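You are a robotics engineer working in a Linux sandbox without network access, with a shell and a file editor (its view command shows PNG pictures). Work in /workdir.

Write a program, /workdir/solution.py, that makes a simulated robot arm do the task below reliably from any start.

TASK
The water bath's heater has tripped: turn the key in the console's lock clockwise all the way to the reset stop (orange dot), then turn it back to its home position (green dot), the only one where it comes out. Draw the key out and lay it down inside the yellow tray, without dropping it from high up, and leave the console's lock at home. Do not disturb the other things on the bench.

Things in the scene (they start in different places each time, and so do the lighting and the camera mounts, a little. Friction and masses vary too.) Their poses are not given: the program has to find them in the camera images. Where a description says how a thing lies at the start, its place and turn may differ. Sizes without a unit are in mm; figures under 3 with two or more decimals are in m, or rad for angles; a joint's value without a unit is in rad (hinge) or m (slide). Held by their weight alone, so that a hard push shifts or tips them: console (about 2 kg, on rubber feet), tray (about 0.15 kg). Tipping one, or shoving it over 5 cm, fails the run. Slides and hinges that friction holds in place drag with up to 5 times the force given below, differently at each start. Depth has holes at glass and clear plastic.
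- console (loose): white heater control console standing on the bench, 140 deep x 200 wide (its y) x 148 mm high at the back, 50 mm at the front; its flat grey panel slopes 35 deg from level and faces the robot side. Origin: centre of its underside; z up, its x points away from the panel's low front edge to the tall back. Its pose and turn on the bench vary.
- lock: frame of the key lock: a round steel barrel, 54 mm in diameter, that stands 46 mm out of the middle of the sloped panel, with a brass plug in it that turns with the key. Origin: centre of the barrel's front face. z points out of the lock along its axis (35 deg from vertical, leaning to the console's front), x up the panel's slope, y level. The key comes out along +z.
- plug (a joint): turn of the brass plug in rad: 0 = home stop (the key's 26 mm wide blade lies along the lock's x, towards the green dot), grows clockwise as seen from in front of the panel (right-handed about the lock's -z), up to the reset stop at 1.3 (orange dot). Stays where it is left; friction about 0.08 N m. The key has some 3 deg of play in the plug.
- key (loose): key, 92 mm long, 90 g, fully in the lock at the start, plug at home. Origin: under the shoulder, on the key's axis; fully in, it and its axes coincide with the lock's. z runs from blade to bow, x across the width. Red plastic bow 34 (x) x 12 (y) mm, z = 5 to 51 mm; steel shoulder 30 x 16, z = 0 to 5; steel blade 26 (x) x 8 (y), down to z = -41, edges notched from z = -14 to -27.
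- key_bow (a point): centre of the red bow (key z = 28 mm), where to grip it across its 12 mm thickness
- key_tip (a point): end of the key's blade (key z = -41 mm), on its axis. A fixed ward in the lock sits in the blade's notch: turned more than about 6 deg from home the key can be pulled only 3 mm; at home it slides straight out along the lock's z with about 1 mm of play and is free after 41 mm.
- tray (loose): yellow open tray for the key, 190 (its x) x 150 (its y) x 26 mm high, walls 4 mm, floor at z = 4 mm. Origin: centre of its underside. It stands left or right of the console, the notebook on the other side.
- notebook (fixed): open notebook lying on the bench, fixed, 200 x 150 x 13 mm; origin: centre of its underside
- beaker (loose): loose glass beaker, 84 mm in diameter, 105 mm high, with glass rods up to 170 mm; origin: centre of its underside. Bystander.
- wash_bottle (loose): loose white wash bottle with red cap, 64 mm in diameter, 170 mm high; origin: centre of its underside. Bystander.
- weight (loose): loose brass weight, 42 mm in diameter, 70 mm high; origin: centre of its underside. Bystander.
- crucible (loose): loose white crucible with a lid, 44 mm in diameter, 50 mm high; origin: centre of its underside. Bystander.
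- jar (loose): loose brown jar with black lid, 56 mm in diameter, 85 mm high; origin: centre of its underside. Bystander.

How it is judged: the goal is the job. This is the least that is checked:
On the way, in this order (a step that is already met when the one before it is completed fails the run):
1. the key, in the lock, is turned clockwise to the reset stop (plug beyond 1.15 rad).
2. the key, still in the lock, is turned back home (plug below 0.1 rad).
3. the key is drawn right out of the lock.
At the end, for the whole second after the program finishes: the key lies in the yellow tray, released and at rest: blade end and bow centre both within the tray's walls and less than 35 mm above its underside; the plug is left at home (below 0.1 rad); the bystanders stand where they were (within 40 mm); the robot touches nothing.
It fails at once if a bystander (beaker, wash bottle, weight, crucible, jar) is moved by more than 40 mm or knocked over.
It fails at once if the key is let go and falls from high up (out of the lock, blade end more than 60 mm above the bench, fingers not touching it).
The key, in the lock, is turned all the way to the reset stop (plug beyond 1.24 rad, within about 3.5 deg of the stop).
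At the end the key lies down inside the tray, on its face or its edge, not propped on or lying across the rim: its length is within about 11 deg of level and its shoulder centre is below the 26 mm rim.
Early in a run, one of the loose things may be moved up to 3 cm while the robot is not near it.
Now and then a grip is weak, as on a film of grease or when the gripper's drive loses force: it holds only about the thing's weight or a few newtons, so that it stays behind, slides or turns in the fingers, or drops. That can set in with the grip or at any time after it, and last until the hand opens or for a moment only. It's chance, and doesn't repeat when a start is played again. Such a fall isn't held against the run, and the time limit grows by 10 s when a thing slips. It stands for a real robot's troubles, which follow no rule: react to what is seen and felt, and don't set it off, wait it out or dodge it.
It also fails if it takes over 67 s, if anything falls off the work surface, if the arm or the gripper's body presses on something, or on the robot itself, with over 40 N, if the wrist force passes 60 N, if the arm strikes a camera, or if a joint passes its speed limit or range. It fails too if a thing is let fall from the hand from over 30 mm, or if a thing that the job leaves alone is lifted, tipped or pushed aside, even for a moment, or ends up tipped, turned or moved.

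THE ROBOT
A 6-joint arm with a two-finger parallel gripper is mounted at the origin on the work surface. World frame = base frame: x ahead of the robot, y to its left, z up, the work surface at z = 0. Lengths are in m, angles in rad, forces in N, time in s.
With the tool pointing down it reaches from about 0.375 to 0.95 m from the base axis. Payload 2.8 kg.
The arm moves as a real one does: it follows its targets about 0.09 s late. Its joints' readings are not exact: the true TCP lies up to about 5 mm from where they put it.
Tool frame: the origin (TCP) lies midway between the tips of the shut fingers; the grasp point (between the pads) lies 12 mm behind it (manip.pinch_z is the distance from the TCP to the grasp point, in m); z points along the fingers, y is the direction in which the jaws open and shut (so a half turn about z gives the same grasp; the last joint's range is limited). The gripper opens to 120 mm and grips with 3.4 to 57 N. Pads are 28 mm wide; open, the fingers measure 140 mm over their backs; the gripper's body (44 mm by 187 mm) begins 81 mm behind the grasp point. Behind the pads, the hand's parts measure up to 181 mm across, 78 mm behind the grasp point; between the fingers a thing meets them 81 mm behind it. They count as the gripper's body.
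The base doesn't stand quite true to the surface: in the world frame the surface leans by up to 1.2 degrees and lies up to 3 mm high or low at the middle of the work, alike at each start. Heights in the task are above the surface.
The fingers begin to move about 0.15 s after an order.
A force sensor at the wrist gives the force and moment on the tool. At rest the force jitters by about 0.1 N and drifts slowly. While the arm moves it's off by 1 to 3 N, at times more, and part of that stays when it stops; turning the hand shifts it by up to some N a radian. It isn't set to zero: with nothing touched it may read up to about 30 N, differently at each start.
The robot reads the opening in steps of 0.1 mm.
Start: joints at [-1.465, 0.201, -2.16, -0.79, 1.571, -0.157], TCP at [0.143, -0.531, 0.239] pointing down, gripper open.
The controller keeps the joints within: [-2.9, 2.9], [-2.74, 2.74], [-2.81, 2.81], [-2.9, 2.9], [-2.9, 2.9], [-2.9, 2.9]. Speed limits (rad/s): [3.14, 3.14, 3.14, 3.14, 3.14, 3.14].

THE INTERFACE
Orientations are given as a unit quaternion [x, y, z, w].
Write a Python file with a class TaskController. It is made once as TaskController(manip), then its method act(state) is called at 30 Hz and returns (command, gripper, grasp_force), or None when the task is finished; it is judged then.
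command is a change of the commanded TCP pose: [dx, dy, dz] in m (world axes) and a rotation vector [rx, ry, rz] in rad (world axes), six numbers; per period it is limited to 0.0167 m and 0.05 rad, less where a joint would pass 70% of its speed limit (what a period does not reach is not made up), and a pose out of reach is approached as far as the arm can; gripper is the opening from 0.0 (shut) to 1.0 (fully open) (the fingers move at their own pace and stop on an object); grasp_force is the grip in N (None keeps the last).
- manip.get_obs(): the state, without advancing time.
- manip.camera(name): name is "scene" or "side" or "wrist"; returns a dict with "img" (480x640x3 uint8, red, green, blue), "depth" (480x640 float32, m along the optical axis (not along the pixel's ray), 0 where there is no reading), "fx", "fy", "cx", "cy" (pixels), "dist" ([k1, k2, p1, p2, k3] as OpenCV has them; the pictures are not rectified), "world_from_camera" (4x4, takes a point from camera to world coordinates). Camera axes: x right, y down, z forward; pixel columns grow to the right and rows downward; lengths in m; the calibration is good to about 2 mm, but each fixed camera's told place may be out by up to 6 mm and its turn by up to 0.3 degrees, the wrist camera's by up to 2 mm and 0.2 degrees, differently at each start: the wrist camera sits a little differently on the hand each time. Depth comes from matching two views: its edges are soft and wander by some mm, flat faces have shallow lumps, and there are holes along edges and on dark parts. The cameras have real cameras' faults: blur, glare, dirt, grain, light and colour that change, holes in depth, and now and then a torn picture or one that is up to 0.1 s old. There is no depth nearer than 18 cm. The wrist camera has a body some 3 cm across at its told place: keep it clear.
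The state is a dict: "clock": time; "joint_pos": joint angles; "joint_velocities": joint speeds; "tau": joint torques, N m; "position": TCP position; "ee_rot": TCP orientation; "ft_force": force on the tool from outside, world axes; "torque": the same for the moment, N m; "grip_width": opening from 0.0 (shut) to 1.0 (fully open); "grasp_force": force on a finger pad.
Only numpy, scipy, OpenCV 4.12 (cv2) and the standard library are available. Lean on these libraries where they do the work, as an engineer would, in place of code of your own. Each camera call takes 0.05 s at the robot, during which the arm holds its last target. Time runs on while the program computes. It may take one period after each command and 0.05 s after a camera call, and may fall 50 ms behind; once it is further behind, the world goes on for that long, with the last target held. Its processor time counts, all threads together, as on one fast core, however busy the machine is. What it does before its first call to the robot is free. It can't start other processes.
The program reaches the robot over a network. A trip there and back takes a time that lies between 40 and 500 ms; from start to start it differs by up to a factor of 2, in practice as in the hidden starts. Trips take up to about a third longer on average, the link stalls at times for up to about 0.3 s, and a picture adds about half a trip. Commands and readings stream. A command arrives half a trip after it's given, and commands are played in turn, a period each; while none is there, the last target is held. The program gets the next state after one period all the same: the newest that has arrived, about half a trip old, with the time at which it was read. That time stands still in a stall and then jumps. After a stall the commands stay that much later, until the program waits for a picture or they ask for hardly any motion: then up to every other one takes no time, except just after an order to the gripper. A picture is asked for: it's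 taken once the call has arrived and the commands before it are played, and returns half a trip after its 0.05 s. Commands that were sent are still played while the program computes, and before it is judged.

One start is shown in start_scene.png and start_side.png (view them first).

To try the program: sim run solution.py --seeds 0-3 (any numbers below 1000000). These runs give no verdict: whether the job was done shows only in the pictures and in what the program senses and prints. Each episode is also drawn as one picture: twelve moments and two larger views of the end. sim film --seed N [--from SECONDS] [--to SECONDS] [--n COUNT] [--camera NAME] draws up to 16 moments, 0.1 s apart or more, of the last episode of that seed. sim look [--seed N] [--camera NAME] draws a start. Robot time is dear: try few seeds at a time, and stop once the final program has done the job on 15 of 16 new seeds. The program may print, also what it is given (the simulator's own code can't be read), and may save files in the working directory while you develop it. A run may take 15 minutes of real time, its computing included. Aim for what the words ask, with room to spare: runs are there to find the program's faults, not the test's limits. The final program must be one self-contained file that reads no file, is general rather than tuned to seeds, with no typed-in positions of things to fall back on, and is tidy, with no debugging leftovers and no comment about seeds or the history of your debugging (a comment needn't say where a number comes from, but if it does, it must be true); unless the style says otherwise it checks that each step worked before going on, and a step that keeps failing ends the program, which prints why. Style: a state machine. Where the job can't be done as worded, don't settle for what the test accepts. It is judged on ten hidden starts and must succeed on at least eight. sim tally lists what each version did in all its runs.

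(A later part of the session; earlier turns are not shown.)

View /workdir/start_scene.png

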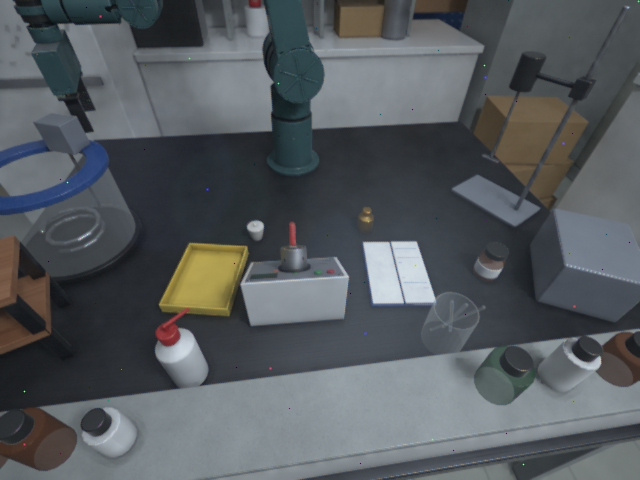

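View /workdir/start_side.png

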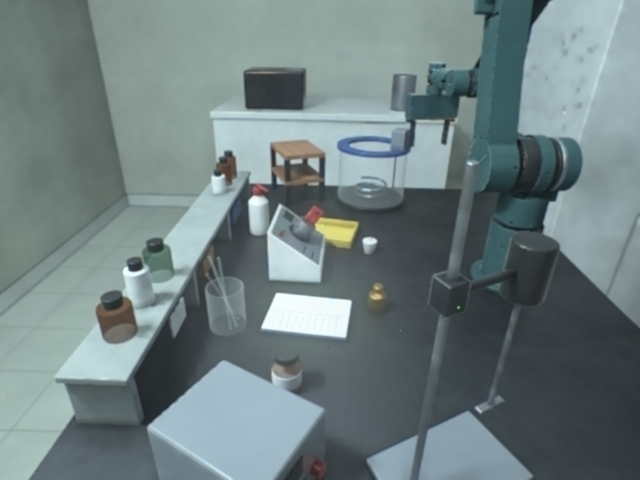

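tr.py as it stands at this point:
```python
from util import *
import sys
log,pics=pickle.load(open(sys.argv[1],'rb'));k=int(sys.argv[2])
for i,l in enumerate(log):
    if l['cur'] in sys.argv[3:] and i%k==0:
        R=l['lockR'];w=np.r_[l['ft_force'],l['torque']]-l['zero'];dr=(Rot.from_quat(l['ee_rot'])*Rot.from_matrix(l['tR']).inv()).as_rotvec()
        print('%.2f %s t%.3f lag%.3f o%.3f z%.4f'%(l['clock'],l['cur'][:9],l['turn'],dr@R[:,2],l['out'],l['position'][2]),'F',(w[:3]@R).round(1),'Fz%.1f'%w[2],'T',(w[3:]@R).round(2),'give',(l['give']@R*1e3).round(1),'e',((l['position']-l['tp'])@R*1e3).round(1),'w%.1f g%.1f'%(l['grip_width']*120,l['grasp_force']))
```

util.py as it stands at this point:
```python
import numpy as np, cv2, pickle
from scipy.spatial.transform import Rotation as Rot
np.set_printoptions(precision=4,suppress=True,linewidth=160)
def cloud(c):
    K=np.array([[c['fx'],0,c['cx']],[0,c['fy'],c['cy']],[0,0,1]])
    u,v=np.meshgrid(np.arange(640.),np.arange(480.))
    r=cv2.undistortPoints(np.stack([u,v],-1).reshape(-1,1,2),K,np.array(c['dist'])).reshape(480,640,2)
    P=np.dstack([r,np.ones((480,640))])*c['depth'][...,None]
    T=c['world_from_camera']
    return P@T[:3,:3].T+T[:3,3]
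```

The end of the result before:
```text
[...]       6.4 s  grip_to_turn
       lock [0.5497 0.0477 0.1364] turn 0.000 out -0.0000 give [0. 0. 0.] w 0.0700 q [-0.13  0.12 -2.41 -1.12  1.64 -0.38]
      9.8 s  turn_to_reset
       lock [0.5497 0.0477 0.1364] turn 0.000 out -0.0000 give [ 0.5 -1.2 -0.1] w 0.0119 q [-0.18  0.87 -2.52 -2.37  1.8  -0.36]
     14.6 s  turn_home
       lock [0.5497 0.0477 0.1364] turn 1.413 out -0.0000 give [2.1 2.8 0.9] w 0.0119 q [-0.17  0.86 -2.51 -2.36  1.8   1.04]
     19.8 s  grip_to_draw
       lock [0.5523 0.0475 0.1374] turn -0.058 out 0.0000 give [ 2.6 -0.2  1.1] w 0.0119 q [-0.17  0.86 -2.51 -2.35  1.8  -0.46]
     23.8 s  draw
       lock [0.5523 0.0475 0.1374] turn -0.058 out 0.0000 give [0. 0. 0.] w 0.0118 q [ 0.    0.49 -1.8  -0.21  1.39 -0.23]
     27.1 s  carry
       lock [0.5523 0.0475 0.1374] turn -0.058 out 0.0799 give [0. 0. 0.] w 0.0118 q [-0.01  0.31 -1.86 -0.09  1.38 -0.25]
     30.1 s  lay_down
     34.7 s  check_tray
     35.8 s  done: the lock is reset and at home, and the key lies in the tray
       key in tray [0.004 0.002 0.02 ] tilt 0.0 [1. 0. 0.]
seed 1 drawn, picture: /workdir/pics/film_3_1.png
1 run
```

```bash
cd /workdir; f=data/run_2147708.pkl; python3 tr.py $f 3 turn_to_reset turn_home;  python3 tr.py $f 4 grip_to_turn | tail -14;python3 tr.py $f 4 draw lay_down; cat > pv.py <<'E'
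from util import *
import sys
log,pics=pickle.load(open(sys.argv[1],'rb'));o=[]
for p in pics:
    if len(sys.argv)>2 and p[0] not in sys.argv[2:]: continue
    x=p[3]['img'][...,::-1].copy();cv2.putText(x,'%s %.1f'%(p[0],p[2]),(5,20),0,.7,(0,255,0),2);o.append(cv2.resize(x,(480,360)))
while len(o)%4:o.append(o[0]*0)
cv2.imwrite('m.png',np.vstack([np.hstack(o[i:i+4]) for i in range(0,len(o),4)]))
E
python3 pv.py $f
```

View /workdir/m.png

View /workdir/pics/film_3_1.png

```text
9.78 turn_to_r t0.002 lag0.000 o-0.000 z0.1490 F [-0.4 -4.1 -1.2] Fz-1.1 T [-0.96  0.12  0.02] give [ 0.  -1.3 -0.2] e [-0.7  0.7 -0.6] w11.9 g34.8
9.87 turn_to_r t0.017 lag0.015 o-0.000 z0.1491 F [-0.5 -4.  -1.3] Fz-1.4 T [-0.9   0.15  0.02] give [ 0.  -1.4 -0.3] e [-0.6  0.8 -0.5] w11.9 g34.8
9.97 turn_to_r t0.047 lag0.043 o-0.000 z0.1492 F [-1.1 -3.2 -1.1] Fz-1.5 T [-0.75  0.21  0.02] give [-0.  -1.6 -0.3] e [-0.3  0.9 -0.5] w11.9 g34.8
10.07 turn_to_r t0.092 lag0.066 o-0.000 z0.1493 F [-0.3 -3.4 -1.1] Fz-1.1 T [-0.71  0.21  0.02] give [-0.  -1.6 -0.3] e [-0.1  0.8 -0.5] w11.9 g34.8
10.18 turn_to_r t0.150 lag0.090 o-0.000 z0.1493 F [ 0.1 -3.5 -1.8] Fz-1.4 T [-0.75  0.14  0.16] give [-0.  -1.7 -0.4] e [-0.1  0.7 -0.5] w11.9 g34.8
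10.28 turn_to_r t0.210 lag0.102 o-0.000 z0.1493 F [-1.1 -2.9 -1.3] Fz-1.7 T [-0.4   0.3   0.35] give [-0.1 -1.8 -0.4] e [-0.   1.4 -0.5] w11.9 g34.9
10.37 turn_to_r t0.270 lag0.109 o-0.000 z0.1493 F [-1.1 -2.  -1.3] Fz-1.7 T [-0.3   0.33  0.36] give [-0.1 -1.9 -0.4] e [ 0.   1.7 -0.5] w11.9 g34.9
10.47 turn_to_r t0.330 lag0.104 o-0.000 z0.1493 F [-1.  -1.3 -1.7] Fz-1.9 T [-0.2   0.34  0.37] give [-0.1 -1.9 -0.4] e [ 0.1  2.  -0.4] w11.9 g34.9
10.56 turn_to_r t0.390 lag0.114 o-0.000 z0.1493 F [-2.1 -1.2 -1.6] Fz-2.5 T [-0.12  0.32  0.37] give [-0.1 -1.9 -0.5] e [ 0.2  2.1 -0.4] w11.9 g34.9
10.67 turn_to_r t0.450 lag0.110 o-0.000 z0.1494 F [-1.6 -0.2 -0.9] Fz-1.6 T [-0.03  0.3   0.37] give [-0.1 -1.9 -0.5] e [ 0.3  2.4 -0.4] w11.9 g34.9
10.77 turn_to_r t0.510 lag0.110 o-0.000 z0.1494 F [-1.7  0.5 -1.2] Fz-1.9 T [0.06 0.26 0.37] give [-0.1 -1.9 -0.5] e [ 0.3  2.6 -0.4] w11.9 g34.9
10.87 turn_to_r t0.570 lag0.110 o-0.000 z0.1495 F [-1.2  0.9 -0.8] Fz-1.3 T [0.13 0.2  0.37] give [-0.1 -1.9 -0.5] e [ 0.4  2.8 -0.4] w11.9 g34.9
10.97 turn_to_r t0.630 lag0.105 o-0.000 z0.1496 F [ 0.1  0.8 -1. ] Fz-0.8 T [0.19 0.12 0.39] give [-0.1 -1.9 -0.5] e [ 0.6  3.  -0.4] w11.9 g34.9
11.07 turn_to_r t0.690 lag0.105 o-0.000 z0.1497 F [-0.1  1.4 -0.6] Fz-0.6 T [0.26 0.02 0.39] give [-0.1 -1.9 -0.5] e [ 0.7  3.2 -0.4] w11.9 g34.9
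11.18 turn_to_r t0.750 lag0.105 o-0.000 z0.1497 F [ 0.4  1.3 -1.3] Fz-0.8 T [ 0.3  -0.08  0.39] give [-0.1 -1.9 -0.5] e [ 0.8  3.4 -0.3] w11.9 g34.9
11.28 turn_to_r t0.810 lag0.105 o-0.000 z0.1498 F [ 1.   1.9 -2.2] Fz-1.3 T [ 0.34 -0.18  0.4 ] give [-0.1 -1.9 -0.5] e [ 0.9  3.5 -0.3] w11.9 g34.9
11.37 turn_to_r t0.870 lag0.110 o-0.000 z0.1499 F [ 2.3  2.  -2.3] Fz-0.6 T [ 0.39 -0.31  0.4 ] give [-0.1 -1.9 -0.5] e [ 1.   3.6 -0.3] w11.9 g34.9
11.47 turn_to_r t0.930 lag0.111 o-0.000 z0.1500 F [ 2.4  1.6 -3.4] Fz-1.5 T [ 0.43 -0.44  0.4 ] give [-0.  -1.8 -0.6] e [ 1.1  3.7 -0.2] w11.9 g34.9
11.57 turn_to_r t0.990 lag0.111 o-0.000 z0.1501 F [ 2.   2.2 -2.6] Fz-1.1 T [ 0.53 -0.45  0.4 ] give [ 0.  -1.8 -0.7] e [ 1.3  3.8 -0. ] w11.9 g34.9
11.67 turn_to_r t1.042 lag0.103 o-0.000 z0.1502 F [ 0.9  2.2 -1.1] Fz-0.5 T [ 0.67 -0.31  0.4 ] give [ 0.1 -1.7 -0.8] e [ 1.5  3.9 -0. ] w11.9 g34.9
11.77 turn_to_r t1.085 lag0.088 o-0.000 z0.1504 F [ 2.1  3.3 -1.2] Fz0.1 T [ 0.75 -0.35  0.41] give [ 0.1 -1.6 -0.8] e [1.6 3.9 0. ] w11.9 g34.9
11.87 turn_to_r t1.120 lag0.073 o-0.000 z0.1505 F [ 2.1  3.2 -0.6] Fz0.6 T [ 0.79 -0.42  0.4 ] give [ 0.2 -1.6 -0.8] e [1.7 3.9 0.1] w11.9 g34.9
11.97 turn_to_r t1.148 lag0.060 o-0.000 z0.1505 F [ 2.9  2.7 -1.3] Fz0.5 T [ 0.84 -0.45  0.42] give [ 0.3 -1.5 -0.8] e [1.8 3.8 0.1] w11.9 g34.9
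12.07 turn_to_r t1.171 lag0.050 o-0.000 z0.1506 F [ 2.8  3.4 -1.2] Fz0.5 T [ 0.87 -0.5   0.41] give [ 0.3 -1.4 -0.9] e [1.8 3.8 0.1] w11.9 g34.9
12.17 turn_to_r t1.189 lag0.041 o-0.000 z0.1507 F [ 2.6  4.  -1.3] Fz0.3 T [ 0.93 -0.49  0.42] give [ 0.4 -1.2 -0.9] e [1.8 3.7 0.2] w11.9 g34.9
12.28 turn_to_r t1.204 lag0.033 o-0.000 z0.1507 F [ 2.6  4.1 -0.6] Fz0.9 T [ 0.96 -0.47  0.41] give [ 0.5 -1.1 -1. ] e [1.8 3.6 0.2] w11.9 g34.9
12.38 turn_to_r t1.217 lag0.027 o-0.000 z0.1508 F [ 2.2  3.7 -0.3] Fz1.0 T [ 0.99 -0.44  0.42] give [ 0.6 -1.  -1. ] e [1.8 3.4 0.2] w11.9 g34.9
12.47 turn_to_r t1.227 lag0.023 o-0.000 z0.1508 F [2.4 4.1 0.3] Fz1.5 T [ 1.02 -0.44  0.42] give [ 0.7 -0.8 -1. ] e [1.8 3.3 0.2] w11.9 g34.9
12.57 turn_to_r t1.236 lag0.021 o-0.000 z0.1508 F [2.8 4.2 0.4] Fz1.8 T [ 1.04 -0.44  0.43] give [ 0.8 -0.7 -0.9] e [1.7 3.2 0.2] w11.9 g34.9
12.67 turn_to_r t1.245 lag0.020 o-0.000 z0.1508 F [2.8 4.5 0.6] Fz2.1 T [ 1.04 -0.44  0.43] give [ 0.9 -0.5 -0.9] e [1.7 3.  0.2] w11.9 g34.9
12.78 turn_to_r t1.254 lag0.019 o-0.000 z0.1509 F [2.4 4.3 0.5] Fz1.7 T [ 1.05 -0.43  0.42] give [ 1.  -0.4 -0.9] e [1.6 2.8 0.2] w11.9 g34.9
12.88 turn_to_r t1.263 lag0.018 o-0.000 z0.1509 F [2.6 4.3 0. ] Fz1.4 T [ 1.06 -0.44  0.43] give [ 1.1 -0.2 -0.9] e [1.6 2.7 0.1] w11.9 g34.9
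12.97 turn_to_r t1.272 lag0.018 o-0.000 z0.1509 F [2.8 4.2 0.1] Fz1.6 T [ 1.09 -0.44  0.44] give [ 1.2 -0.1 -0.9] e [1.5 2.5 0.1] w11.9 g34.9
13.07 turn_to_r t1.281 lag0.017 o-0.000 z0.1509 F [2.6 4.5 0.2] Fz1.6 T [ 1.1  -0.44  0.42] give [ 1.3  0.1 -0.9] e [1.4 2.4 0.1] w11.9 g34.9
13.17 turn_to_r t1.290 lag0.018 o-0.000 z0.1509 F [2.6 4.4 0.6] Fz1.9 T [ 1.1  -0.42  0.42] give [ 1.4  0.3 -0.9] e [1.4 2.2 0.1] w11.9 g34.9
13.28 turn_to_r t1.299 lag0.017 o-0.000 z0.1510 F [2.7 4.5 0.2] Fz1.7 T [ 1.1  -0.43  0.44] give [ 1.5  0.4 -0.9] e [1.3 2.1 0.1] w11.9 g34.9
13.37 turn_to_r t1.308 lag0.017 o-0.000 z0.1510 F [3.  4.4 0.3] Fz1.8 T [ 1.11 -0.46  0.43] give [ 1.6  0.6 -0.8] e [1.3 1.9 0.1] w11.9 g34.9
13.47 turn_to_r t1.317 lag0.017 o-0.000 z0.1510 F [2.8 4.2 0.6] Fz2.0 T [ 1.13 -0.44  0.44] give [ 1.7  0.7 -0.8] e [1.2 1.7 0.1] w11.9 g34.9
13.57 turn_to_r t1.326 lag0.016 o-0.000 z0.1510 F [2.4 3.5 0.7] Fz1.9 T [ 0.96 -0.4   0.43] give [ 1.8  0.9 -0.8] e [1.2 1.6 0. ] w11.9 g34.9
13.68 turn_to_r t1.335 lag0.016 o-0.000 z0.1510 F [ 2.8  4.1 -0.3] Fz1.3 T [ 1.18 -0.5   0.43] give [ 1.9  1.  -0.8] e [1.1 1.5 0. ] w11.9 g34.9
13.77 turn_to_r t1.344 lag0.017 o-0.000 z0.1511 F [ 2.6  3.5 -1.2] Fz0.4 T [ 1.05 -0.48  0.43] give [ 2.   1.1 -0.8] e [1.1 1.5 0. ] w11.9 g34.9
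13.88 turn_to_r t1.353 lag0.016 o-0.000 z0.1511 F [ 3.   3.9 -1.2] Fz0.7 T [ 1.1  -0.56  0.44] give [ 2.   1.3 -0.8] e [1.  1.3 0.1] w11.9 g34.9
13.97 turn_to_r t1.362 lag0.016 o-0.000 z0.1511 F [ 2.9  4.1 -0.1] Fz1.5 T [ 1.18 -0.62  0.43] give [ 2.1  1.4 -0.9] e [0.9 1.2 0.1] w11.9 g34.9
14.07 turn_to_r t1.371 lag0.017 o-0.000 z0.1511 F [2.7 3.6 0.5] Fz1.9 T [ 1.12 -0.59  0.42] give [ 2.2  1.5 -0.9] e [0.9 1.1 0.1] w11.9 g34.9
14.18 turn_to_r t1.380 lag0.016 o-0.000 z0.1511 F [3.4 3.9 0.9] Fz2.6 T [ 1.16 -0.67  0.43] give [ 2.3  1.7 -0.9] e [0.8 1.  0. ] w11.9 g34.9
14.27 turn_to_r t1.389 lag0.017 o-0.000 z0.1511 F [3.3 4.  1.2] Fz2.8 T [ 1.21 -0.74  0.42] give [ 2.5  1.8 -0.8] e [ 0.7  0.8 -0. ] w11.9 g34.9
14.38 turn_to_r t1.398 lag0.016 o-0.000 z0.1511 F [3.1 4.  1.4] Fz2.9 T [ 1.18 -0.79  0.42] give [ 2.6  2.  -0.8] e [ 0.7  0.7 -0.1] w11.9 g34.9
14.47 turn_to_r t1.407 lag0.018 o-0.000 z0.1511 F [3.  4.1 0.9] Fz2.4 T [ 1.12 -0.78  0.54] give [ 2.7  2.1 -0.7] e [ 0.6  0.5 -0.1] w11.9 g35.0
14.57 turn_home t1.411 lag0.013 o-0.000 z0.1512 F [3.4 4.  1. ] Fz2.6 T [ 1.05 -0.83  0.72] give [ 2.8  2.3 -0.7] e [ 0.5  0.3 -0.1] w11.9 g35.1
14.67 turn_home t1.396 lag-0.010 o-0.000 z0.1512 F [3.8 3.6 1.2] Fz3.1 T [ 1.   -0.86  0.86] give [ 2.9  2.4 -0.7] e [ 0.3  0.1 -0.2] w12.0 g35.2
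14.77 turn_home t1.366 lag-0.041 o-0.000 z0.1511 F [3.9 3.4 1.5] Fz3.5 T [ 0.97 -0.9   0.86] give [ 3.1  2.5 -0.6] e [ 0.2  0.  -0.2] w12.0 g35.1
14.88 turn_home t1.321 lag-0.067 o-0.000 z0.1511 F [4.2 3.  1.8] Fz3.8 T [ 1.   -1.02  0.46] give [ 3.2  2.7 -0.5] e [ 0.   0.  -0.3] w11.9 g35.0
14.97 turn_home t1.263 lag-0.093 o-0.000 z0.1509 F [ 5.1  1.2 -0.9] Fz2.1 T [ 0.63 -1.31  0.14] give [ 3.4  2.8 -0.5] e [-0.3 -0.7 -0.5] w11.9 g35.0
15.07 turn_home t1.203 lag-0.104 o-0.000 z0.1506 F [3.5 0.5 0.3] Fz2.3 T [ 0.51 -0.91  0.09] give [ 3.6  2.8 -0.5] e [-0.9 -1.1 -0.6] w11.9 g35.0
15.18 turn_home t1.143 lag-0.106 o-0.000 z0.1508 F [ 4.1  1.1 -1.2] Fz1.3 T [ 0.55 -1.18  0.  ] give [ 3.7  2.8 -0.5] e [-0.7 -0.9 -0.5] w11.9 g35.0
15.28 turn_home t1.083 lag-0.109 o-0.000 z0.1507 F [ 3.6  2.  -0.7] Fz1.4 T [ 0.55 -1.12 -0.32] give [ 3.8  2.9 -0.6] e [-0.9 -0.9 -0.5] w11.9 g35.0
15.37 turn_home t1.023 lag-0.114 o-0.000 z0.1507 F [3.8 0.4 0.3] Fz2.4 T [ 0.51 -0.96 -0.33] give [ 3.9  2.9 -0.6] e [-1.1 -1.  -0.5] w11.9 g35.0
15.47 turn_home t0.963 lag-0.109 o-0.000 z0.1506 F [1.4 1.  3.2] Fz3.4 T [ 0.63 -0.49 -0.34] give [ 4.   2.9 -0.5] e [-1.3 -1.1 -0.6] w11.9 g35.0
15.53 turn_home t0.903 lag-0.134 o-0.000 z0.1505 F [0.7 1.9 3.1] Fz3.0 T [ 0.63 -0.41 -0.33] give [ 4.   3.  -0.5] e [-1.4 -1.2 -0.7] w11.9 g35.0
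15.68 turn_home t0.843 lag-0.121 o-0.000 z0.1504 F [-0.2  1.7  3.6] Fz2.9 T [ 0.59 -0.24 -0.34] give [ 4.   3.  -0.4] e [-1.6 -1.3 -0.8] w11.9 g35.0
15.77 turn_home t0.783 lag-0.137 o-0.000 z0.1504 F [-0.8  2.   2.8] Fz1.9 T [ 0.6  -0.13 -0.34] give [ 4.   3.1 -0.3] e [-1.7 -1.4 -0.9] w11.9 g35.0
15.88 turn_home t0.723 lag-0.134 o-0.000 z0.1503 F [-1.4  0.9  4.2] Fz2.6 T [ 0.57  0.01 -0.35] give [ 4.   3.1 -0.2] e [-1.7 -1.6 -1. ] w11.9 g35.0
15.97 turn_home t0.663 lag-0.140 o-0.000 z0.1503 F [-1.4  0.6  4.5] Fz2.9 T [ 0.54  0.11 -0.35] give [ 3.9  3.1 -0.1] e [-1.8 -1.7 -1.1] w11.9 g35.0
16.07 turn_home t0.603 lag-0.135 o-0.000 z0.1502 F [-2.7  0.2  3.7] Fz1.5 T [ 0.51  0.21 -0.37] give [3.9 3.2 0.1] e [-1.9 -1.9 -1.3] w11.9 g35.0
16.18 turn_home t0.543 lag-0.135 o-0.000 z0.1501 F [-2.7  1.5  4.3] Fz2.0 T [ 0.5   0.34 -0.36] give [3.8 3.2 0.2] e [-1.8 -2.  -1.4] w11.9 g35.0
16.27 turn_home t0.483 lag-0.135 o-0.000 z0.1501 F [-2.6  1.2  3. ] Fz1.1 T [ 0.47  0.42 -0.36] give [3.7 3.2 0.4] e [-1.8 -2.2 -1.5] w11.9 g35.0
16.38 turn_home t0.423 lag-0.135 o-0.000 z0.1500 F [-3.1 -0.2  3.6] Fz1.3 T [ 0.4   0.52 -0.38] give [3.6 3.2 0.5] e [-1.8 -2.4 -1.6] w11.9 g35.0
16.47 turn_home t0.363 lag-0.140 o-0.000 z0.1500 F [-3.9  0.   2.7] Fz0.0 T [ 0.36  0.58 -0.38] give [3.5 3.2 0.6] e [-1.8 -2.5 -1.8] w11.9 g35.0
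16.57 turn_home t0.303 lag-0.140 o-0.000 z0.1500 F [-4.1 -0.3  3.1] Fz0.3 T [ 0.31  0.62 -0.38] give [3.3 3.2 0.7] e [-1.7 -2.7 -1.9] w11.9 g35.0
16.68 turn_home t0.252 lag-0.126 o-0.000 z0.1499 F [-3.6 -0.8  3.6] Fz1.0 T [ 0.23  0.64 -0.38] give [3.2 3.2 0.8] e [-1.6 -2.8 -2. ] w11.9 g35.0
16.77 turn_home t0.210 lag-0.108 o-0.000 z0.1499 F [-3.5 -1.3  2.9] Fz0.4 T [ 0.17  0.7  -0.39] give [3.1 3.2 0.9] e [-1.6 -2.9 -2.1] w11.9 g35.0
16.88 turn_home t0.177 lag-0.091 o-0.000 z0.1499 F [-3.8 -1.1  2.9] Fz0.3 T [ 0.11  0.69 -0.37] give [3.  3.1 1. ] e [-1.5 -3.  -2.2] w11.9 g35.0
16.98 turn_home t0.149 lag-0.076 o-0.000 z0.1499 F [-3.7 -1.8  3.6] Fz0.9 T [ 0.03  0.69 -0.38] give [2.8 3.1 1.1] e [-1.4 -3.1 -2.3] w11.9 g35.0
17.07 turn_home t0.127 lag-0.066 o-0.000 z0.1499 F [-3.9 -1.7  3.1] Fz0.4 T [-0.01  0.69 -0.39] give [2.7 3.  1.3] e [-1.2 -3.1 -2.4] w11.9 g35.0
17.18 turn_home t0.109 lag-0.053 o-0.000 z0.1499 F [-3.1 -1.5  2.8] Fz0.6 T [-0.05  0.7  -0.36] give [2.6 3.  1.4] e [-1.1 -3.1 -2.5] w11.9 g35.0
17.27 turn_home t0.094 lag-0.045 o-0.000 z0.1499 F [-3.6 -2.3  3.2] Fz0.7 T [-0.09  0.69 -0.37] give [2.5 2.9 1.5] e [-1.  -3.1 -2.6] w11.9 g35.0
17.38 turn_home t0.082 lag-0.038 o-0.000 z0.1499 F [-3.7 -2.6  2.5] Fz-0.0 T [-0.13  0.69 -0.38] give [2.3 2.8 1.6] e [-0.9 -3.1 -2.7] w11.9 g35.0
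17.48 turn_home t0.072 lag-0.032 o-0.000 z0.1499 F [-3.1 -2.5  2.8] Fz0.6 T [-0.15  0.69 -0.38] give [2.2 2.7 1.7] e [-0.7 -3.  -2.8] w11.9 g35.0
17.52 turn_home t0.063 lag-0.036 o-0.000 z0.1499 F [-3.2 -2.6  2.7] Fz0.4 T [-0.16  0.69 -0.39] give [2.1 2.6 1.8] e [-0.6 -2.9 -2.9] w11.9 g35.0
17.68 turn_home t0.054 lag-0.028 o-0.000 z0.1499 F [-3.5 -2.5  2.9] Fz0.4 T [-0.19  0.69 -0.37] give [1.9 2.5 1.9] e [-0.5 -2.9 -3. ] w11.9 g35.0
17.77 turn_home t0.045 lag-0.027 o-0.000 z0.1499 F [-0.5 -3.4 -0.7] Fz-0.8 T [-0.47 -0.03 -0.38] give [1.9 2.5 1.9] e [-0.6 -2.8 -3. ] w11.9 g35.0
17.87 turn_home t0.036 lag-0.024 o-0.000 z0.1499 F [ 2.1 -5.2 -4. ] Fz-2.0 T [-0.87 -0.38 -0.38] give [1.9 2.3 1.8] e [-0.8 -2.4 -2.8] w11.9 g35.0
17.97 turn_home t0.027 lag-0.024 o-0.000 z0.1499 F [ 1.2 -4.4 -3.2] Fz-1.9 T [-0.72 -0.33 -0.38] give [2.  2.1 1.7] e [-1.2 -1.6 -2.4] w11.9 g35.0
18.07 turn_home t0.018 lag-0.024 o-0.000 z0.1499 F [ 1.3 -4.4 -3.2] Fz-1.9 T [-0.75 -0.34 -0.37] give [2.  2.  1.6] e [-1.2 -1.5 -2.3] w11.9 g35.0
18.18 turn_home t0.009 lag-0.023 o-0.000 z0.1499 F [ 1.3 -5.  -3.2] Fz-1.8 T [-0.78 -0.34 -0.37] give [2.1 1.8 1.5] e [-1.3 -1.3 -2.2] w11.9 g35.0
18.27 turn_home t0.000 lag-0.024 o-0.000 z0.1499 F [ 1.4 -5.2 -3.3] Fz-1.9 T [-0.8  -0.35 -0.38] give [2.1 1.6 1.3] e [-1.3 -1.1 -2. ] w11.9 g35.0
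18.37 turn_home t-0.009 lag-0.023 o-0.000 z0.1499 F [ 1.4 -5.3 -3.3] Fz-1.9 T [-0.82 -0.35 -0.38] give [2.2 1.4 1.2] e [-1.4 -1.  -1.9] w11.9 g35.0
18.47 turn_home t-0.018 lag-0.023 o-0.000 z0.1499 F [ 1.2 -5.2 -3. ] Fz-1.8 T [-0.84 -0.37 -0.38] give [2.2 1.1 1.1] e [-1.5 -0.8 -1.8] w11.9 g35.0
18.57 turn_home t-0.027 lag-0.022 o-0.000 z0.1499 F [ 0.9 -5.4 -3.4] Fz-2.3 T [-0.92 -0.33 -0.38] give [2.3 0.9 0.9] e [-1.5 -0.6 -1.6] w11.9 g35.0
18.68 turn_home t-0.036 lag-0.022 o-0.000 z0.1499 F [ 1.3 -5.9 -3.6] Fz-2.2 T [-0.94 -0.34 -0.38] give [2.3 0.7 0.8] e [-1.5 -0.4 -1.5] w11.9 g35.0
18.77 turn_home t-0.045 lag-0.022 o-0.000 z0.1499 F [ 1.1 -4.9 -3.6] Fz-2.4 T [-0.82 -0.33 -0.37] give [2.4 0.5 0.6] e [-1.6 -0.2 -1.4] w11.9 g35.0
18.88 turn_home t-0.054 lag-0.022 o-0.000 z0.1499 F [ 1.2 -4.9 -3.6] Fz-2.3 T [-0.77 -0.33 -0.37] give [2.4 0.3 0.5] e [-1.6 -0.  -1.2] w11.9 g35.0
18.98 turn_home t-0.063 lag-0.022 o-0.000 z0.1499 F [ 1.3 -4.6 -3.8] Fz-2.4 T [-0.73 -0.32 -0.37] give [2.5 0.1 0.3] e [-1.7  0.1 -1. ] w11.9 g35.0
19.07 turn_home t-0.072 lag-0.022 o-0.000 z0.1499 F [ 1.  -4.8 -4.1] Fz-2.8 T [-0.69 -0.3  -0.38] give [ 2.5 -0.1  0.2] e [-1.8  0.3 -0.9] w11.9 g35.0
19.17 turn_home t-0.081 lag-0.022 o-0.000 z0.1499 F [ 0.9 -4.5 -3.8] Fz-2.6 T [-0.66 -0.31 -0.38] give [ 2.6 -0.3  0. ] e [-1.8  0.4 -0.7] w11.9 g35.0
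19.27 turn_home t-0.090 lag-0.021 o-0.000 z0.1499 F [ 1.3 -4.4 -4.4] Fz-2.9 T [-0.67 -0.26 -0.37] give [ 2.6 -0.5 -0.2] e [-1.8  0.5 -0.5] w11.9 g35.0
19.38 turn_home t-0.099 lag-0.021 o-0.000 z0.1499 F [ 0.9 -4.4 -4.5] Fz-3.2 T [-0.72 -0.13 -0.44] give [ 2.6 -0.7 -0.3] e [-1.9  0.7 -0.4] w11.9 g35.0
19.47 turn_home t-0.108 lag-0.023 o-0.000 z0.1499 F [ 0.2 -4.5 -4.1] Fz-3.3 T [-0.76  0.02 -0.62] give [ 2.7 -0.8 -0.5] e [-1.9  0.8 -0.2] w11.9 g35.0
19.57 turn_home t-0.058 lag0.001 o0.000 z0.1499 F [-1.8 -3.5 -2.3] Fz-2.9 T [-0.57  0.53 -0.77] give [ 2.7 -0.8 -0.5] e [-1.9  0.7 -0.2] w11.9 g35.1
19.67 turn_home t-0.058 lag0.038 o0.000 z0.1499 F [-3.2 -2.  -3.1] Fz-4.3 T [-0.1   0.75 -0.64] give [ 2.7 -0.8 -0.5] e [-1.5  1.3 -0.5] w11.9 g35.1
7.94 grip_to_t t0.000 lag-0.003 o-0.000 z0.1522 F [-1.2 -4.9 -1.3] Fz-1.7 T [-0.02  0.48 -0.09] give [0. 0. 0.] e [-0.  -1.2  2.6] w40.0 g0.0
8.07 grip_to_t t0.000 lag-0.001 o-0.000 z0.1525 F [-1.4 -4.5 -1.4] Fz-1.9 T [-0.02  0.47 -0.09] give [0. 0. 0.] e [ 0.4 -0.6  2.6] w40.0 g0.0
8.21 grip_to_t t0.000 lag0.000 o-0.000 z0.1526 F [-1.3 -4.5 -1.5] Fz-1.9 T [-0.01  0.48 -0.09] give [0. 0. 0.] e [ 0.3 -0.   0.8] w40.0 g0.0
8.33 grip_to_t t0.000 lag0.001 o-0.000 z0.1526 F [-1.1 -4.9 -1. ] Fz-1.4 T [-0.03  0.44 -0.09] give [0. 0. 0.] e [ 1.  -0.3  2.3] w40.0 g0.0
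8.47 grip_to_t t0.000 lag0.001 o-0.000 z0.1495 F [-1.7 -4.4 -1.9] Fz-2.5 T [-0.02  0.5  -0.08] give [0. 0. 0.] e [-0.5  0.2 -0.3] w40.0 g0.0
8.60 grip_to_t t0.000 lag0.001 o-0.000 z0.1487 F [-1.7 -4.  -1.4] Fz-2.1 T [-0.01  0.49 -0.08] give [0. 0. 0.] e [-0.8  0.8 -1. ] w40.0 g0.0
8.73 grip_to_t t0.000 lag0.002 o-0.000 z0.1490 F [-1.5 -4.5 -1.4] Fz-2.0 T [ 0.01  0.48 -0.08] give [0. 0. 0.] e [-0.5  1.  -0.9] w40.0 g0.0
8.88 grip_to_t t0.000 lag0.002 o-0.000 z0.1490 F [ 0.1 -0.1  0.2] Fz0.2 T [-0.01 -0.01 -0.01] give [0. 0. 0.] e [-0.5  1.1 -0.9] w40.0 g0.0
9.01 grip_to_t t0.000 lag0.002 o-0.000 z0.1490 F [-0.1  0.   0.1] Fz0.0 T [ 0.   -0.01 -0.01] give [0. 0. 0.] e [-0.5  1.1 -0.9] w36.7 g0.0
9.14 grip_to_t t0.000 lag0.001 o-0.000 z0.1490 F [ 0.6 -3.2 -1. ] Fz-0.5 T [-0.78  0.   -0.01] give [-0. -0. -0.] e [-0.6 -0.4 -0.8] w12.3 g6.0
9.28 grip_to_t t0.000 lag0.001 o-0.000 z0.1490 F [ 0.3 -4.4  0.1] Fz0.3 T [-1.01 -0.03  0.01] give [ 0.  -0.2 -0. ] e [-0.7 -0.1 -0.8] w12.3 g6.0
9.41 grip_to_t t0.000 lag0.000 o-0.000 z0.1490 F [ 0.2 -4.7 -1.2] Fz-0.8 T [-1.09 -0.06  0.01] give [ 0.  -0.5 -0. ] e [-0.7 -0.  -0.7] w11.9 g34.8
9.53 grip_to_t t0.000 lag-0.000 o-0.000 z0.1490 F [-0.2 -4.7 -1.3] Fz-1.1 T [-1.08  0.05  0.  ] give [ 0.  -0.8 -0.1] e [-0.7  0.3 -0.7] w11.9 g34.8
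9.68 grip_to_t t0.000 lag-0.001 o-0.000 z0.1490 F [-0.1 -4.4 -1.4] Fz-1.2 T [-1.03  0.09  0.01] give [ 0.  -1.1 -0.2] e [-0.7  0.5 -0.6] w11.9 g34.8
23.94 draw t-0.058 lag-0.000 o0.000 z0.1521 F [-0.2  0.7 -0.2] Fz-0.3 T [ 0.09  0.11 -0.12] give [0. 0. 0.] e [-0.3  0.4 -1. ] w11.8 g50.0
24.08 draw t-0.058 lag-0.000 o0.002 z0.1521 F [-0.3  0.5 -1. ] Fz-1.0 T [ 0.07 -0.1  -0.09] give [0. 0. 0.] e [-0.4  0.4 -2.1] w11.8 g50.0
24.21 draw t-0.058 lag-0.000 o0.003 z0.1521 F [ 0.2  0.3 -0.9] Fz-0.6 T [ 0.03 -0.2  -0.03] give [0. 0. 0.] e [-0.6  0.4 -3. ] w11.8 g50.0
24.34 draw t-0.058 lag-0.000 o0.004 z0.1522 F [ 1.1  0.3 -1.3] Fz-0.5 T [ 0.05 -0.35 -0.04] give [0. 0. 0.] e [-0.6  0.4 -4. ] w11.8 g50.0
24.48 draw t-0.058 lag0.000 o0.005 z0.1540 F [-0.9  0.2 -1.5] Fz-1.7 T [ 0.06 -0.08 -0.06] give [0. 0. 0.] e [ 0.   0.4 -3.3] w11.8 g50.0
24.62 draw t-0.058 lag0.001 o0.006 z0.1561 F [-0.7  0.3 -1.6] Fz-1.7 T [ 0.05 -0.09 -0.07] give [0. 0. 0.] e [ 1.1  0.4 -2.5] w11.8 g50.0
24.75 draw t-0.058 lag0.001 o0.007 z0.1571 F [-0.5  0.1 -1.8] Fz-1.7 T [ 0.   -0.08  0.  ] give [0. 0. 0.] e [ 0.7  0.5 -2.1] w11.8 g50.0
24.88 draw t-0.058 lag0.001 o0.009 z0.1579 F [-0.4 -0.4 -1.1] Fz-1.1 T [-0.01 -0.07 -0.01] give [0. 0. 0.] e [ 0.3  0.8 -2.9] w11.8 g50.0
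25.01 draw t-0.058 lag0.001 o0.013 z0.1590 F [-0.2 -0.8 -1.8] Fz-1.6 T [-0.04 -0.11  0.03] give [0. 0. 0.] e [-0.   1.  -5.3] w11.8 g50.0
25.13 draw t-0.058 lag0.003 o0.017 z0.1619 F [ 0.1 -0.9 -1.6] Fz-1.3 T [-0.12 -0.12  0.16] give [0. 0. 0.] e [ 0.1  1.  -5.9] w11.8 g50.0
25.27 draw t-0.058 lag0.003 o0.021 z0.1656 F [-0.  -1.2 -1.5] Fz-1.2 T [-0.18 -0.14  0.23] give [0. 0. 0.] e [ 0.4  1.  -5.5] w11.8 g50.0
25.41 draw t-0.058 lag0.001 o0.023 z0.1687 F [-0.6 -1.  -1.2] Fz-1.3 T [-0.09 -0.09  0.1 ] give [0. 0. 0.] e [-0.   0.8 -4. ] w11.8 g50.0
25.55 draw t-0.058 lag0.000 o0.025 z0.1713 F [-0.8 -0.5 -1.8] Fz-1.9 T [-0.01 -0.08  0.02] give [0. 0. 0.] e [-0.   0.8 -2.3] w11.8 g50.0
25.80 draw t-0.058 lag-0.001 o0.026 z0.1729 F [-0.2 -0.  -1.3] Fz-1.2 T [ 0.   -0.09 -0.  ] give [0. 0. 0.] e [-0.1  0.6 -1.5] w11.8 g50.0
25.93 draw t-0.058 lag-0.001 o0.030 z0.1733 F [ 0.   0.3 -1.7] Fz-1.4 T [ 0.03 -0.13 -0.02] give [0. 0. 0.] e [-0.3  0.5 -4.7] w11.8 g50.0
26.07 draw t-0.058 lag-0.001 o0.036 z0.1757 F [ 0.1 -0.7 -1.7] Fz-1.4 T [-0.   -0.1  -0.01] give [0. 0. 0.] e [-0.6  0.4 -7.9] w11.8 g50.0
26.20 draw t-0.058 lag-0.000 o0.044 z0.1807 F [-0.3  0.2 -1.9] Fz-1.8 T [ 0.02 -0.11  0.  ] give [0. 0. 0.] e [ -0.4   0.3 -10. ] w11.8 g50.0
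26.34 draw t-0.058 lag0.000 o0.052 z0.1878 F [-0.5  0.1 -1.7] Fz-1.7 T [-0.01 -0.07  0.  ] give [0. 0. 0.] e [-0.   0.2 -9.7] w11.8 g50.0
26.47 draw t-0.058 lag-0.000 o0.060 z0.1936 F [-1.1  0.3 -1.9] Fz-2.2 T [ 0.   -0.08 -0.01] give [0. 0. 0.] e [ -0.2   0.3 -10.6] w11.8 g50.0
26.61 draw t-0.058 lag0.000 o0.068 z0.2006 F [-0.6  0.2 -1.7] Fz-1.8 T [ 0.   -0.1   0.01] give [0. 0. 0.] e [ -0.1   0.3 -10.1] w11.8 g50.0
26.74 draw t-0.058 lag0.000 o0.074 z0.2072 F [-0.8 -0.4 -0.6] Fz-1.0 T [ 0.01 -0.08 -0.  ] give [0. 0. 0.] e [-0.1  0.3 -8. ] w11.8 g50.0
26.80 draw t-0.058 lag0.000 o0.077 z0.2100 F [-0.8 -0.4 -0.4] Fz-0.8 T [-0.   -0.08  0.  ] give [0. 0. 0.] e [-0.   0.3 -8.1] w11.8 g50.0
27.00 draw t-0.058 lag0.000 o0.079 z0.2147 F [-0.4 -0.1 -1.3] Fz-1.3 T [ 0.01 -0.09 -0.01] give [0. 0. 0.] e [ 0.3  0.2 -4.5] w11.8 g50.0
30.19 lay_down t-0.058 lag0.000 o0.080 z0.1212 F [-0.2 -0.1  0.1] Fz-0.1 T [-0.    0.01 -0.  ] give [0. 0. 0.] e [0.4 0.6 1.1] w11.8 g50.0
30.31 lay_down t-0.058 lag-0.000 o0.080 z0.1206 F [-0.   0.1  0.2] Fz0.1 T [-0.  0.  0.] give [0. 0. 0.] e [2.1 1.8 5.1] w11.8 g50.0
30.46 lay_down t-0.058 lag0.000 o0.080 z0.1160 F [ 0.4 -0.  -0.5] Fz-0.2 T [ 0.01 -0.01  0.01] give [0. 0. 0.] e [2.6 3.7 8.4] w11.8 g50.0
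30.59 lay_down t-0.058 lag0.003 o0.080 z0.1086 F [ 0.6 -0.2 -0.4] Fz0.0 T [-0.  0.  0.] give [0. 0. 0.] e [ 3.3  4.4 11. ] w11.8 g50.0
30.73 lay_down t-0.058 lag0.001 o0.080 z0.0996 F [0.  0.8 0.2] Fz0.1 T [ 0.01 -0.02 -0.  ] give [0. 0. 0.] e [ 4.8  4.2 13.2] w11.8 g50.0
30.86 lay_down t-0.058 lag0.000 o0.080 z0.0880 F [-0.3 -0.2  0.5] Fz0.2 T [ 0.01 -0.   -0.  ] give [0. 0. 0.] e [ 5.3  3.9 14. ] w11.8 g50.0
30.99 lay_down t-0.058 lag0.000 o0.080 z0.0755 F [ 0.2 -0.8 -0.4] Fz-0.2 T [-0.01  0.01 -0.  ] give [0. 0. 0.] e [ 5.4  3.8 13.9] w11.8 g50.0
31.12 lay_down t-0.058 lag0.000 o0.080 z0.0629 F [-0.1 -0.5 -0.4] Fz-0.4 T [ 0.  0. -0.] give [0. 0. 0.] e [ 4.9  3.6 13. ] w11.8 g50.0
31.26 lay_down t-0.058 lag0.000 o0.080 z0.0508 F [0.4 0.3 0.2] Fz0.4 T [-0. -0. -0.] give [0. 0. 0.] e [ 4.1  3.1 11. ] w11.8 g50.0
31.38 lay_down t-0.058 lag0.000 o0.080 z0.0410 F [0.1 0.3 0.6] Fz0.5 T [-0.02  0.    0.  ] give [0. 0. 0.] e [3.3 2.6 9. ] w11.8 g50.0
31.52 lay_down t-0.058 lag0.000 o0.080 z0.0324 F [-0.3  0.6 -0.7] Fz-0.7 T [0.   0.02 0.01] give [0. 0. 0.] e [1.9 1.7 5.3] w11.8 g50.0
31.65 lay_down t-0.058 lag0.000 o0.080 z0.0273 F [-0.2  0.2 -0.2] Fz-0.3 T [-0.01 -0.    0.  ] give [0. 0. 0.] e [0.7 0.8 2. ] w11.8 g50.0
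31.79 lay_down t-0.058 lag0.000 o0.080 z0.0248 F [-0.3  0.2 -0.1] Fz-0.2 T [ 0.  0. -0.] give [0. 0. 0.] e [-0.2  0.2 -0.4] w11.8 g50.0
31.93 lay_down t-0.058 lag0.000 o0.080 z0.0249 F [-0.3  0.4 -0.1] Fz-0.3 T [0. 0. 0.] give [0. 0. 0.] e [-0.   0.3 -0.4] w11.8 g50.0
32.05 lay_down t-0.058 lag0.000 o0.080 z0.0249 F [ 0.1 -0.   0. ] Fz0.1 T [-0.   -0.   -0.01] give [0. 0. 0.] e [ 0.1  0.3 -0.2] w11.8 g50.0
32.17 lay_down t-0.058 lag0.000 o0.080 z0.0249 F [-0. -0.  0.] Fz0.0 T [-0.01 -0.   -0.01] give [0. 0. 0.] e [0.7 0.3 0.7] w11.8 g50.0
32.33 lay_down t-0.058 lag0.000 o0.080 z0.0239 F [ 0.1 -0.1  0.2] Fz0.2 T [-0.   -0.02  0.01] give [0. 0. 0.] e [0.7 0.3 0.7] w11.8 g50.0
32.45 lay_down t-0.058 lag0.000 o0.080 z0.0227 F [0.2 0.1 0.3] Fz0.4 T [-0.   -0.01 -0.  ] give [0. 0. 0.] e [0.6 0.3 0.7] w11.8 g50.0
32.59 lay_down t-0.058 lag0.000 o0.080 z0.0216 F [-0.1 -0.3  0. ] Fz-0.0 T [-0.01  0.01  0.01] give [0. 0. 0.] e [0.5 0.3 0.6] w11.8 g50.0
32.72 lay_down t-0.058 lag0.000 o0.080 z0.0206 F [ 0.3 -0.3  0.6] Fz0.6 T [-0.01 -0.    0.  ] give [0. 0. 0.] e [0.6 0.3 0.7] w11.8 g50.0
32.86 lay_down t-0.058 lag0.000 o0.080 z0.0194 F [ 0.3 -0.3  0.4] Fz0.5 T [-0.    0.01  0.  ] give [0. 0. 0.] e [0.5 0.3 0.6] w11.8 g50.0
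32.98 lay_down t-0.058 lag0.000 o0.080 z0.0184 F [ 0.4 -0.3  0.6] Fz0.7 T [-0.02 -0.01 -0.01] give [0. 0. 0.] e [0.5 0.3 0.7] w11.8 g50.0
33.12 lay_down t-0.058 lag0.000 o0.080 z0.0173 F [-0.2 -0.3  0.3] Fz0.1 T [-0. -0. -0.] give [0. 0. 0.] e [0.5 0.3 0.7] w11.8 g50.0
33.25 lay_down t-0.058 lag0.000 o0.080 z0.0163 F [ 0.5 -0.5  0.6] Fz0.8 T [-0.   -0.02 -0.  ] give [0. 0. 0.] e [0.5 0.3 0.7] w11.8 g50.0
33.38 lay_down t-0.058 lag0.000 o0.080 z0.0152 F [-0.  -0.5  0.2] Fz0.2 T [-0.    0.   -0.01] give [0. 0. 0.] e [0.5 0.3 0.7] w11.8 g50.0
33.52 lay_down t-0.058 lag0.000 o0.080 z0.0142 F [-0.  -0.2  0.3] Fz0.2 T [-0. -0. -0.] give [0. 0. 0.] e [0.5 0.3 0.7] w11.8 g50.0
33.66 lay_down t-0.058 lag0.000 o0.080 z0.0130 F [ 0.2 -0.1  0.1] Fz0.2 T [-0.    0.   -0.01] give [0. 0. 0.] e [0.5 0.3 0.6] w11.8 g50.0
33.79 lay_down t-0.058 lag-0.000 o0.080 z0.0128 F [ 1.6 -0.5  3.3] Fz3.7 T [-0.09 -0.15  0.04] give [0. 0. 0.] e [1.3 0.4 0.7] w11.8 g50.0
33.92 lay_down t-0.058 lag-0.000 o0.080 z0.0126 F [ 2.8 -0.2  7.5] Fz7.8 T [-0.18 -0.32  0.07] give [0. 0. 0.] e [1.7 0.5 0.3] w11.8 g50.0
34.06 lay_down t-0.058 lag-0.000 o0.080 z0.0111 F [ 0.6 -1.   0.8] Fz1.0 T [-0.06 -0.06  0.02] give [0. 0. 0.] e [-0.   0.5 -0.4] w21.5 g0.0
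34.19 lay_down t-0.058 lag-0.000 o0.080 z0.0110 F [ 0.2 -0.3  0.5] Fz0.6 T [-0.02 -0.03  0.01] give [0. 0. 0.] e [-1.1  0.6 -2. ] w40.3 g0.0
34.32 lay_down t-0.058 lag-0.000 o0.080 z0.0111 F [ 0.6 -0.7  0.9] Fz1.1 T [-0.02 -0.07  0.01] give [0. 0. 0.] e [ -8.6   0.7 -13.2] w41.7 g0.0
34.46 lay_down t-0.058 lag-0.000 o0.080 z0.0200 F [ 0.3 -0.1  0.1] Fz0.2 T [-0.01 -0.07 -0.01] give [0. 0. 0.] e [-13.6   1.  -22.2] w41.8 g0.0
34.58 lay_down t-0.058 lag-0.001 o0.080 z0.0383 F [ 0.8 -0.8  1.6] Fz1.7 T [-0.02 -0.08  0.  ] give [0. 0. 0.] e [-10.4   1.1 -18.6] w41.8 g0.0
```

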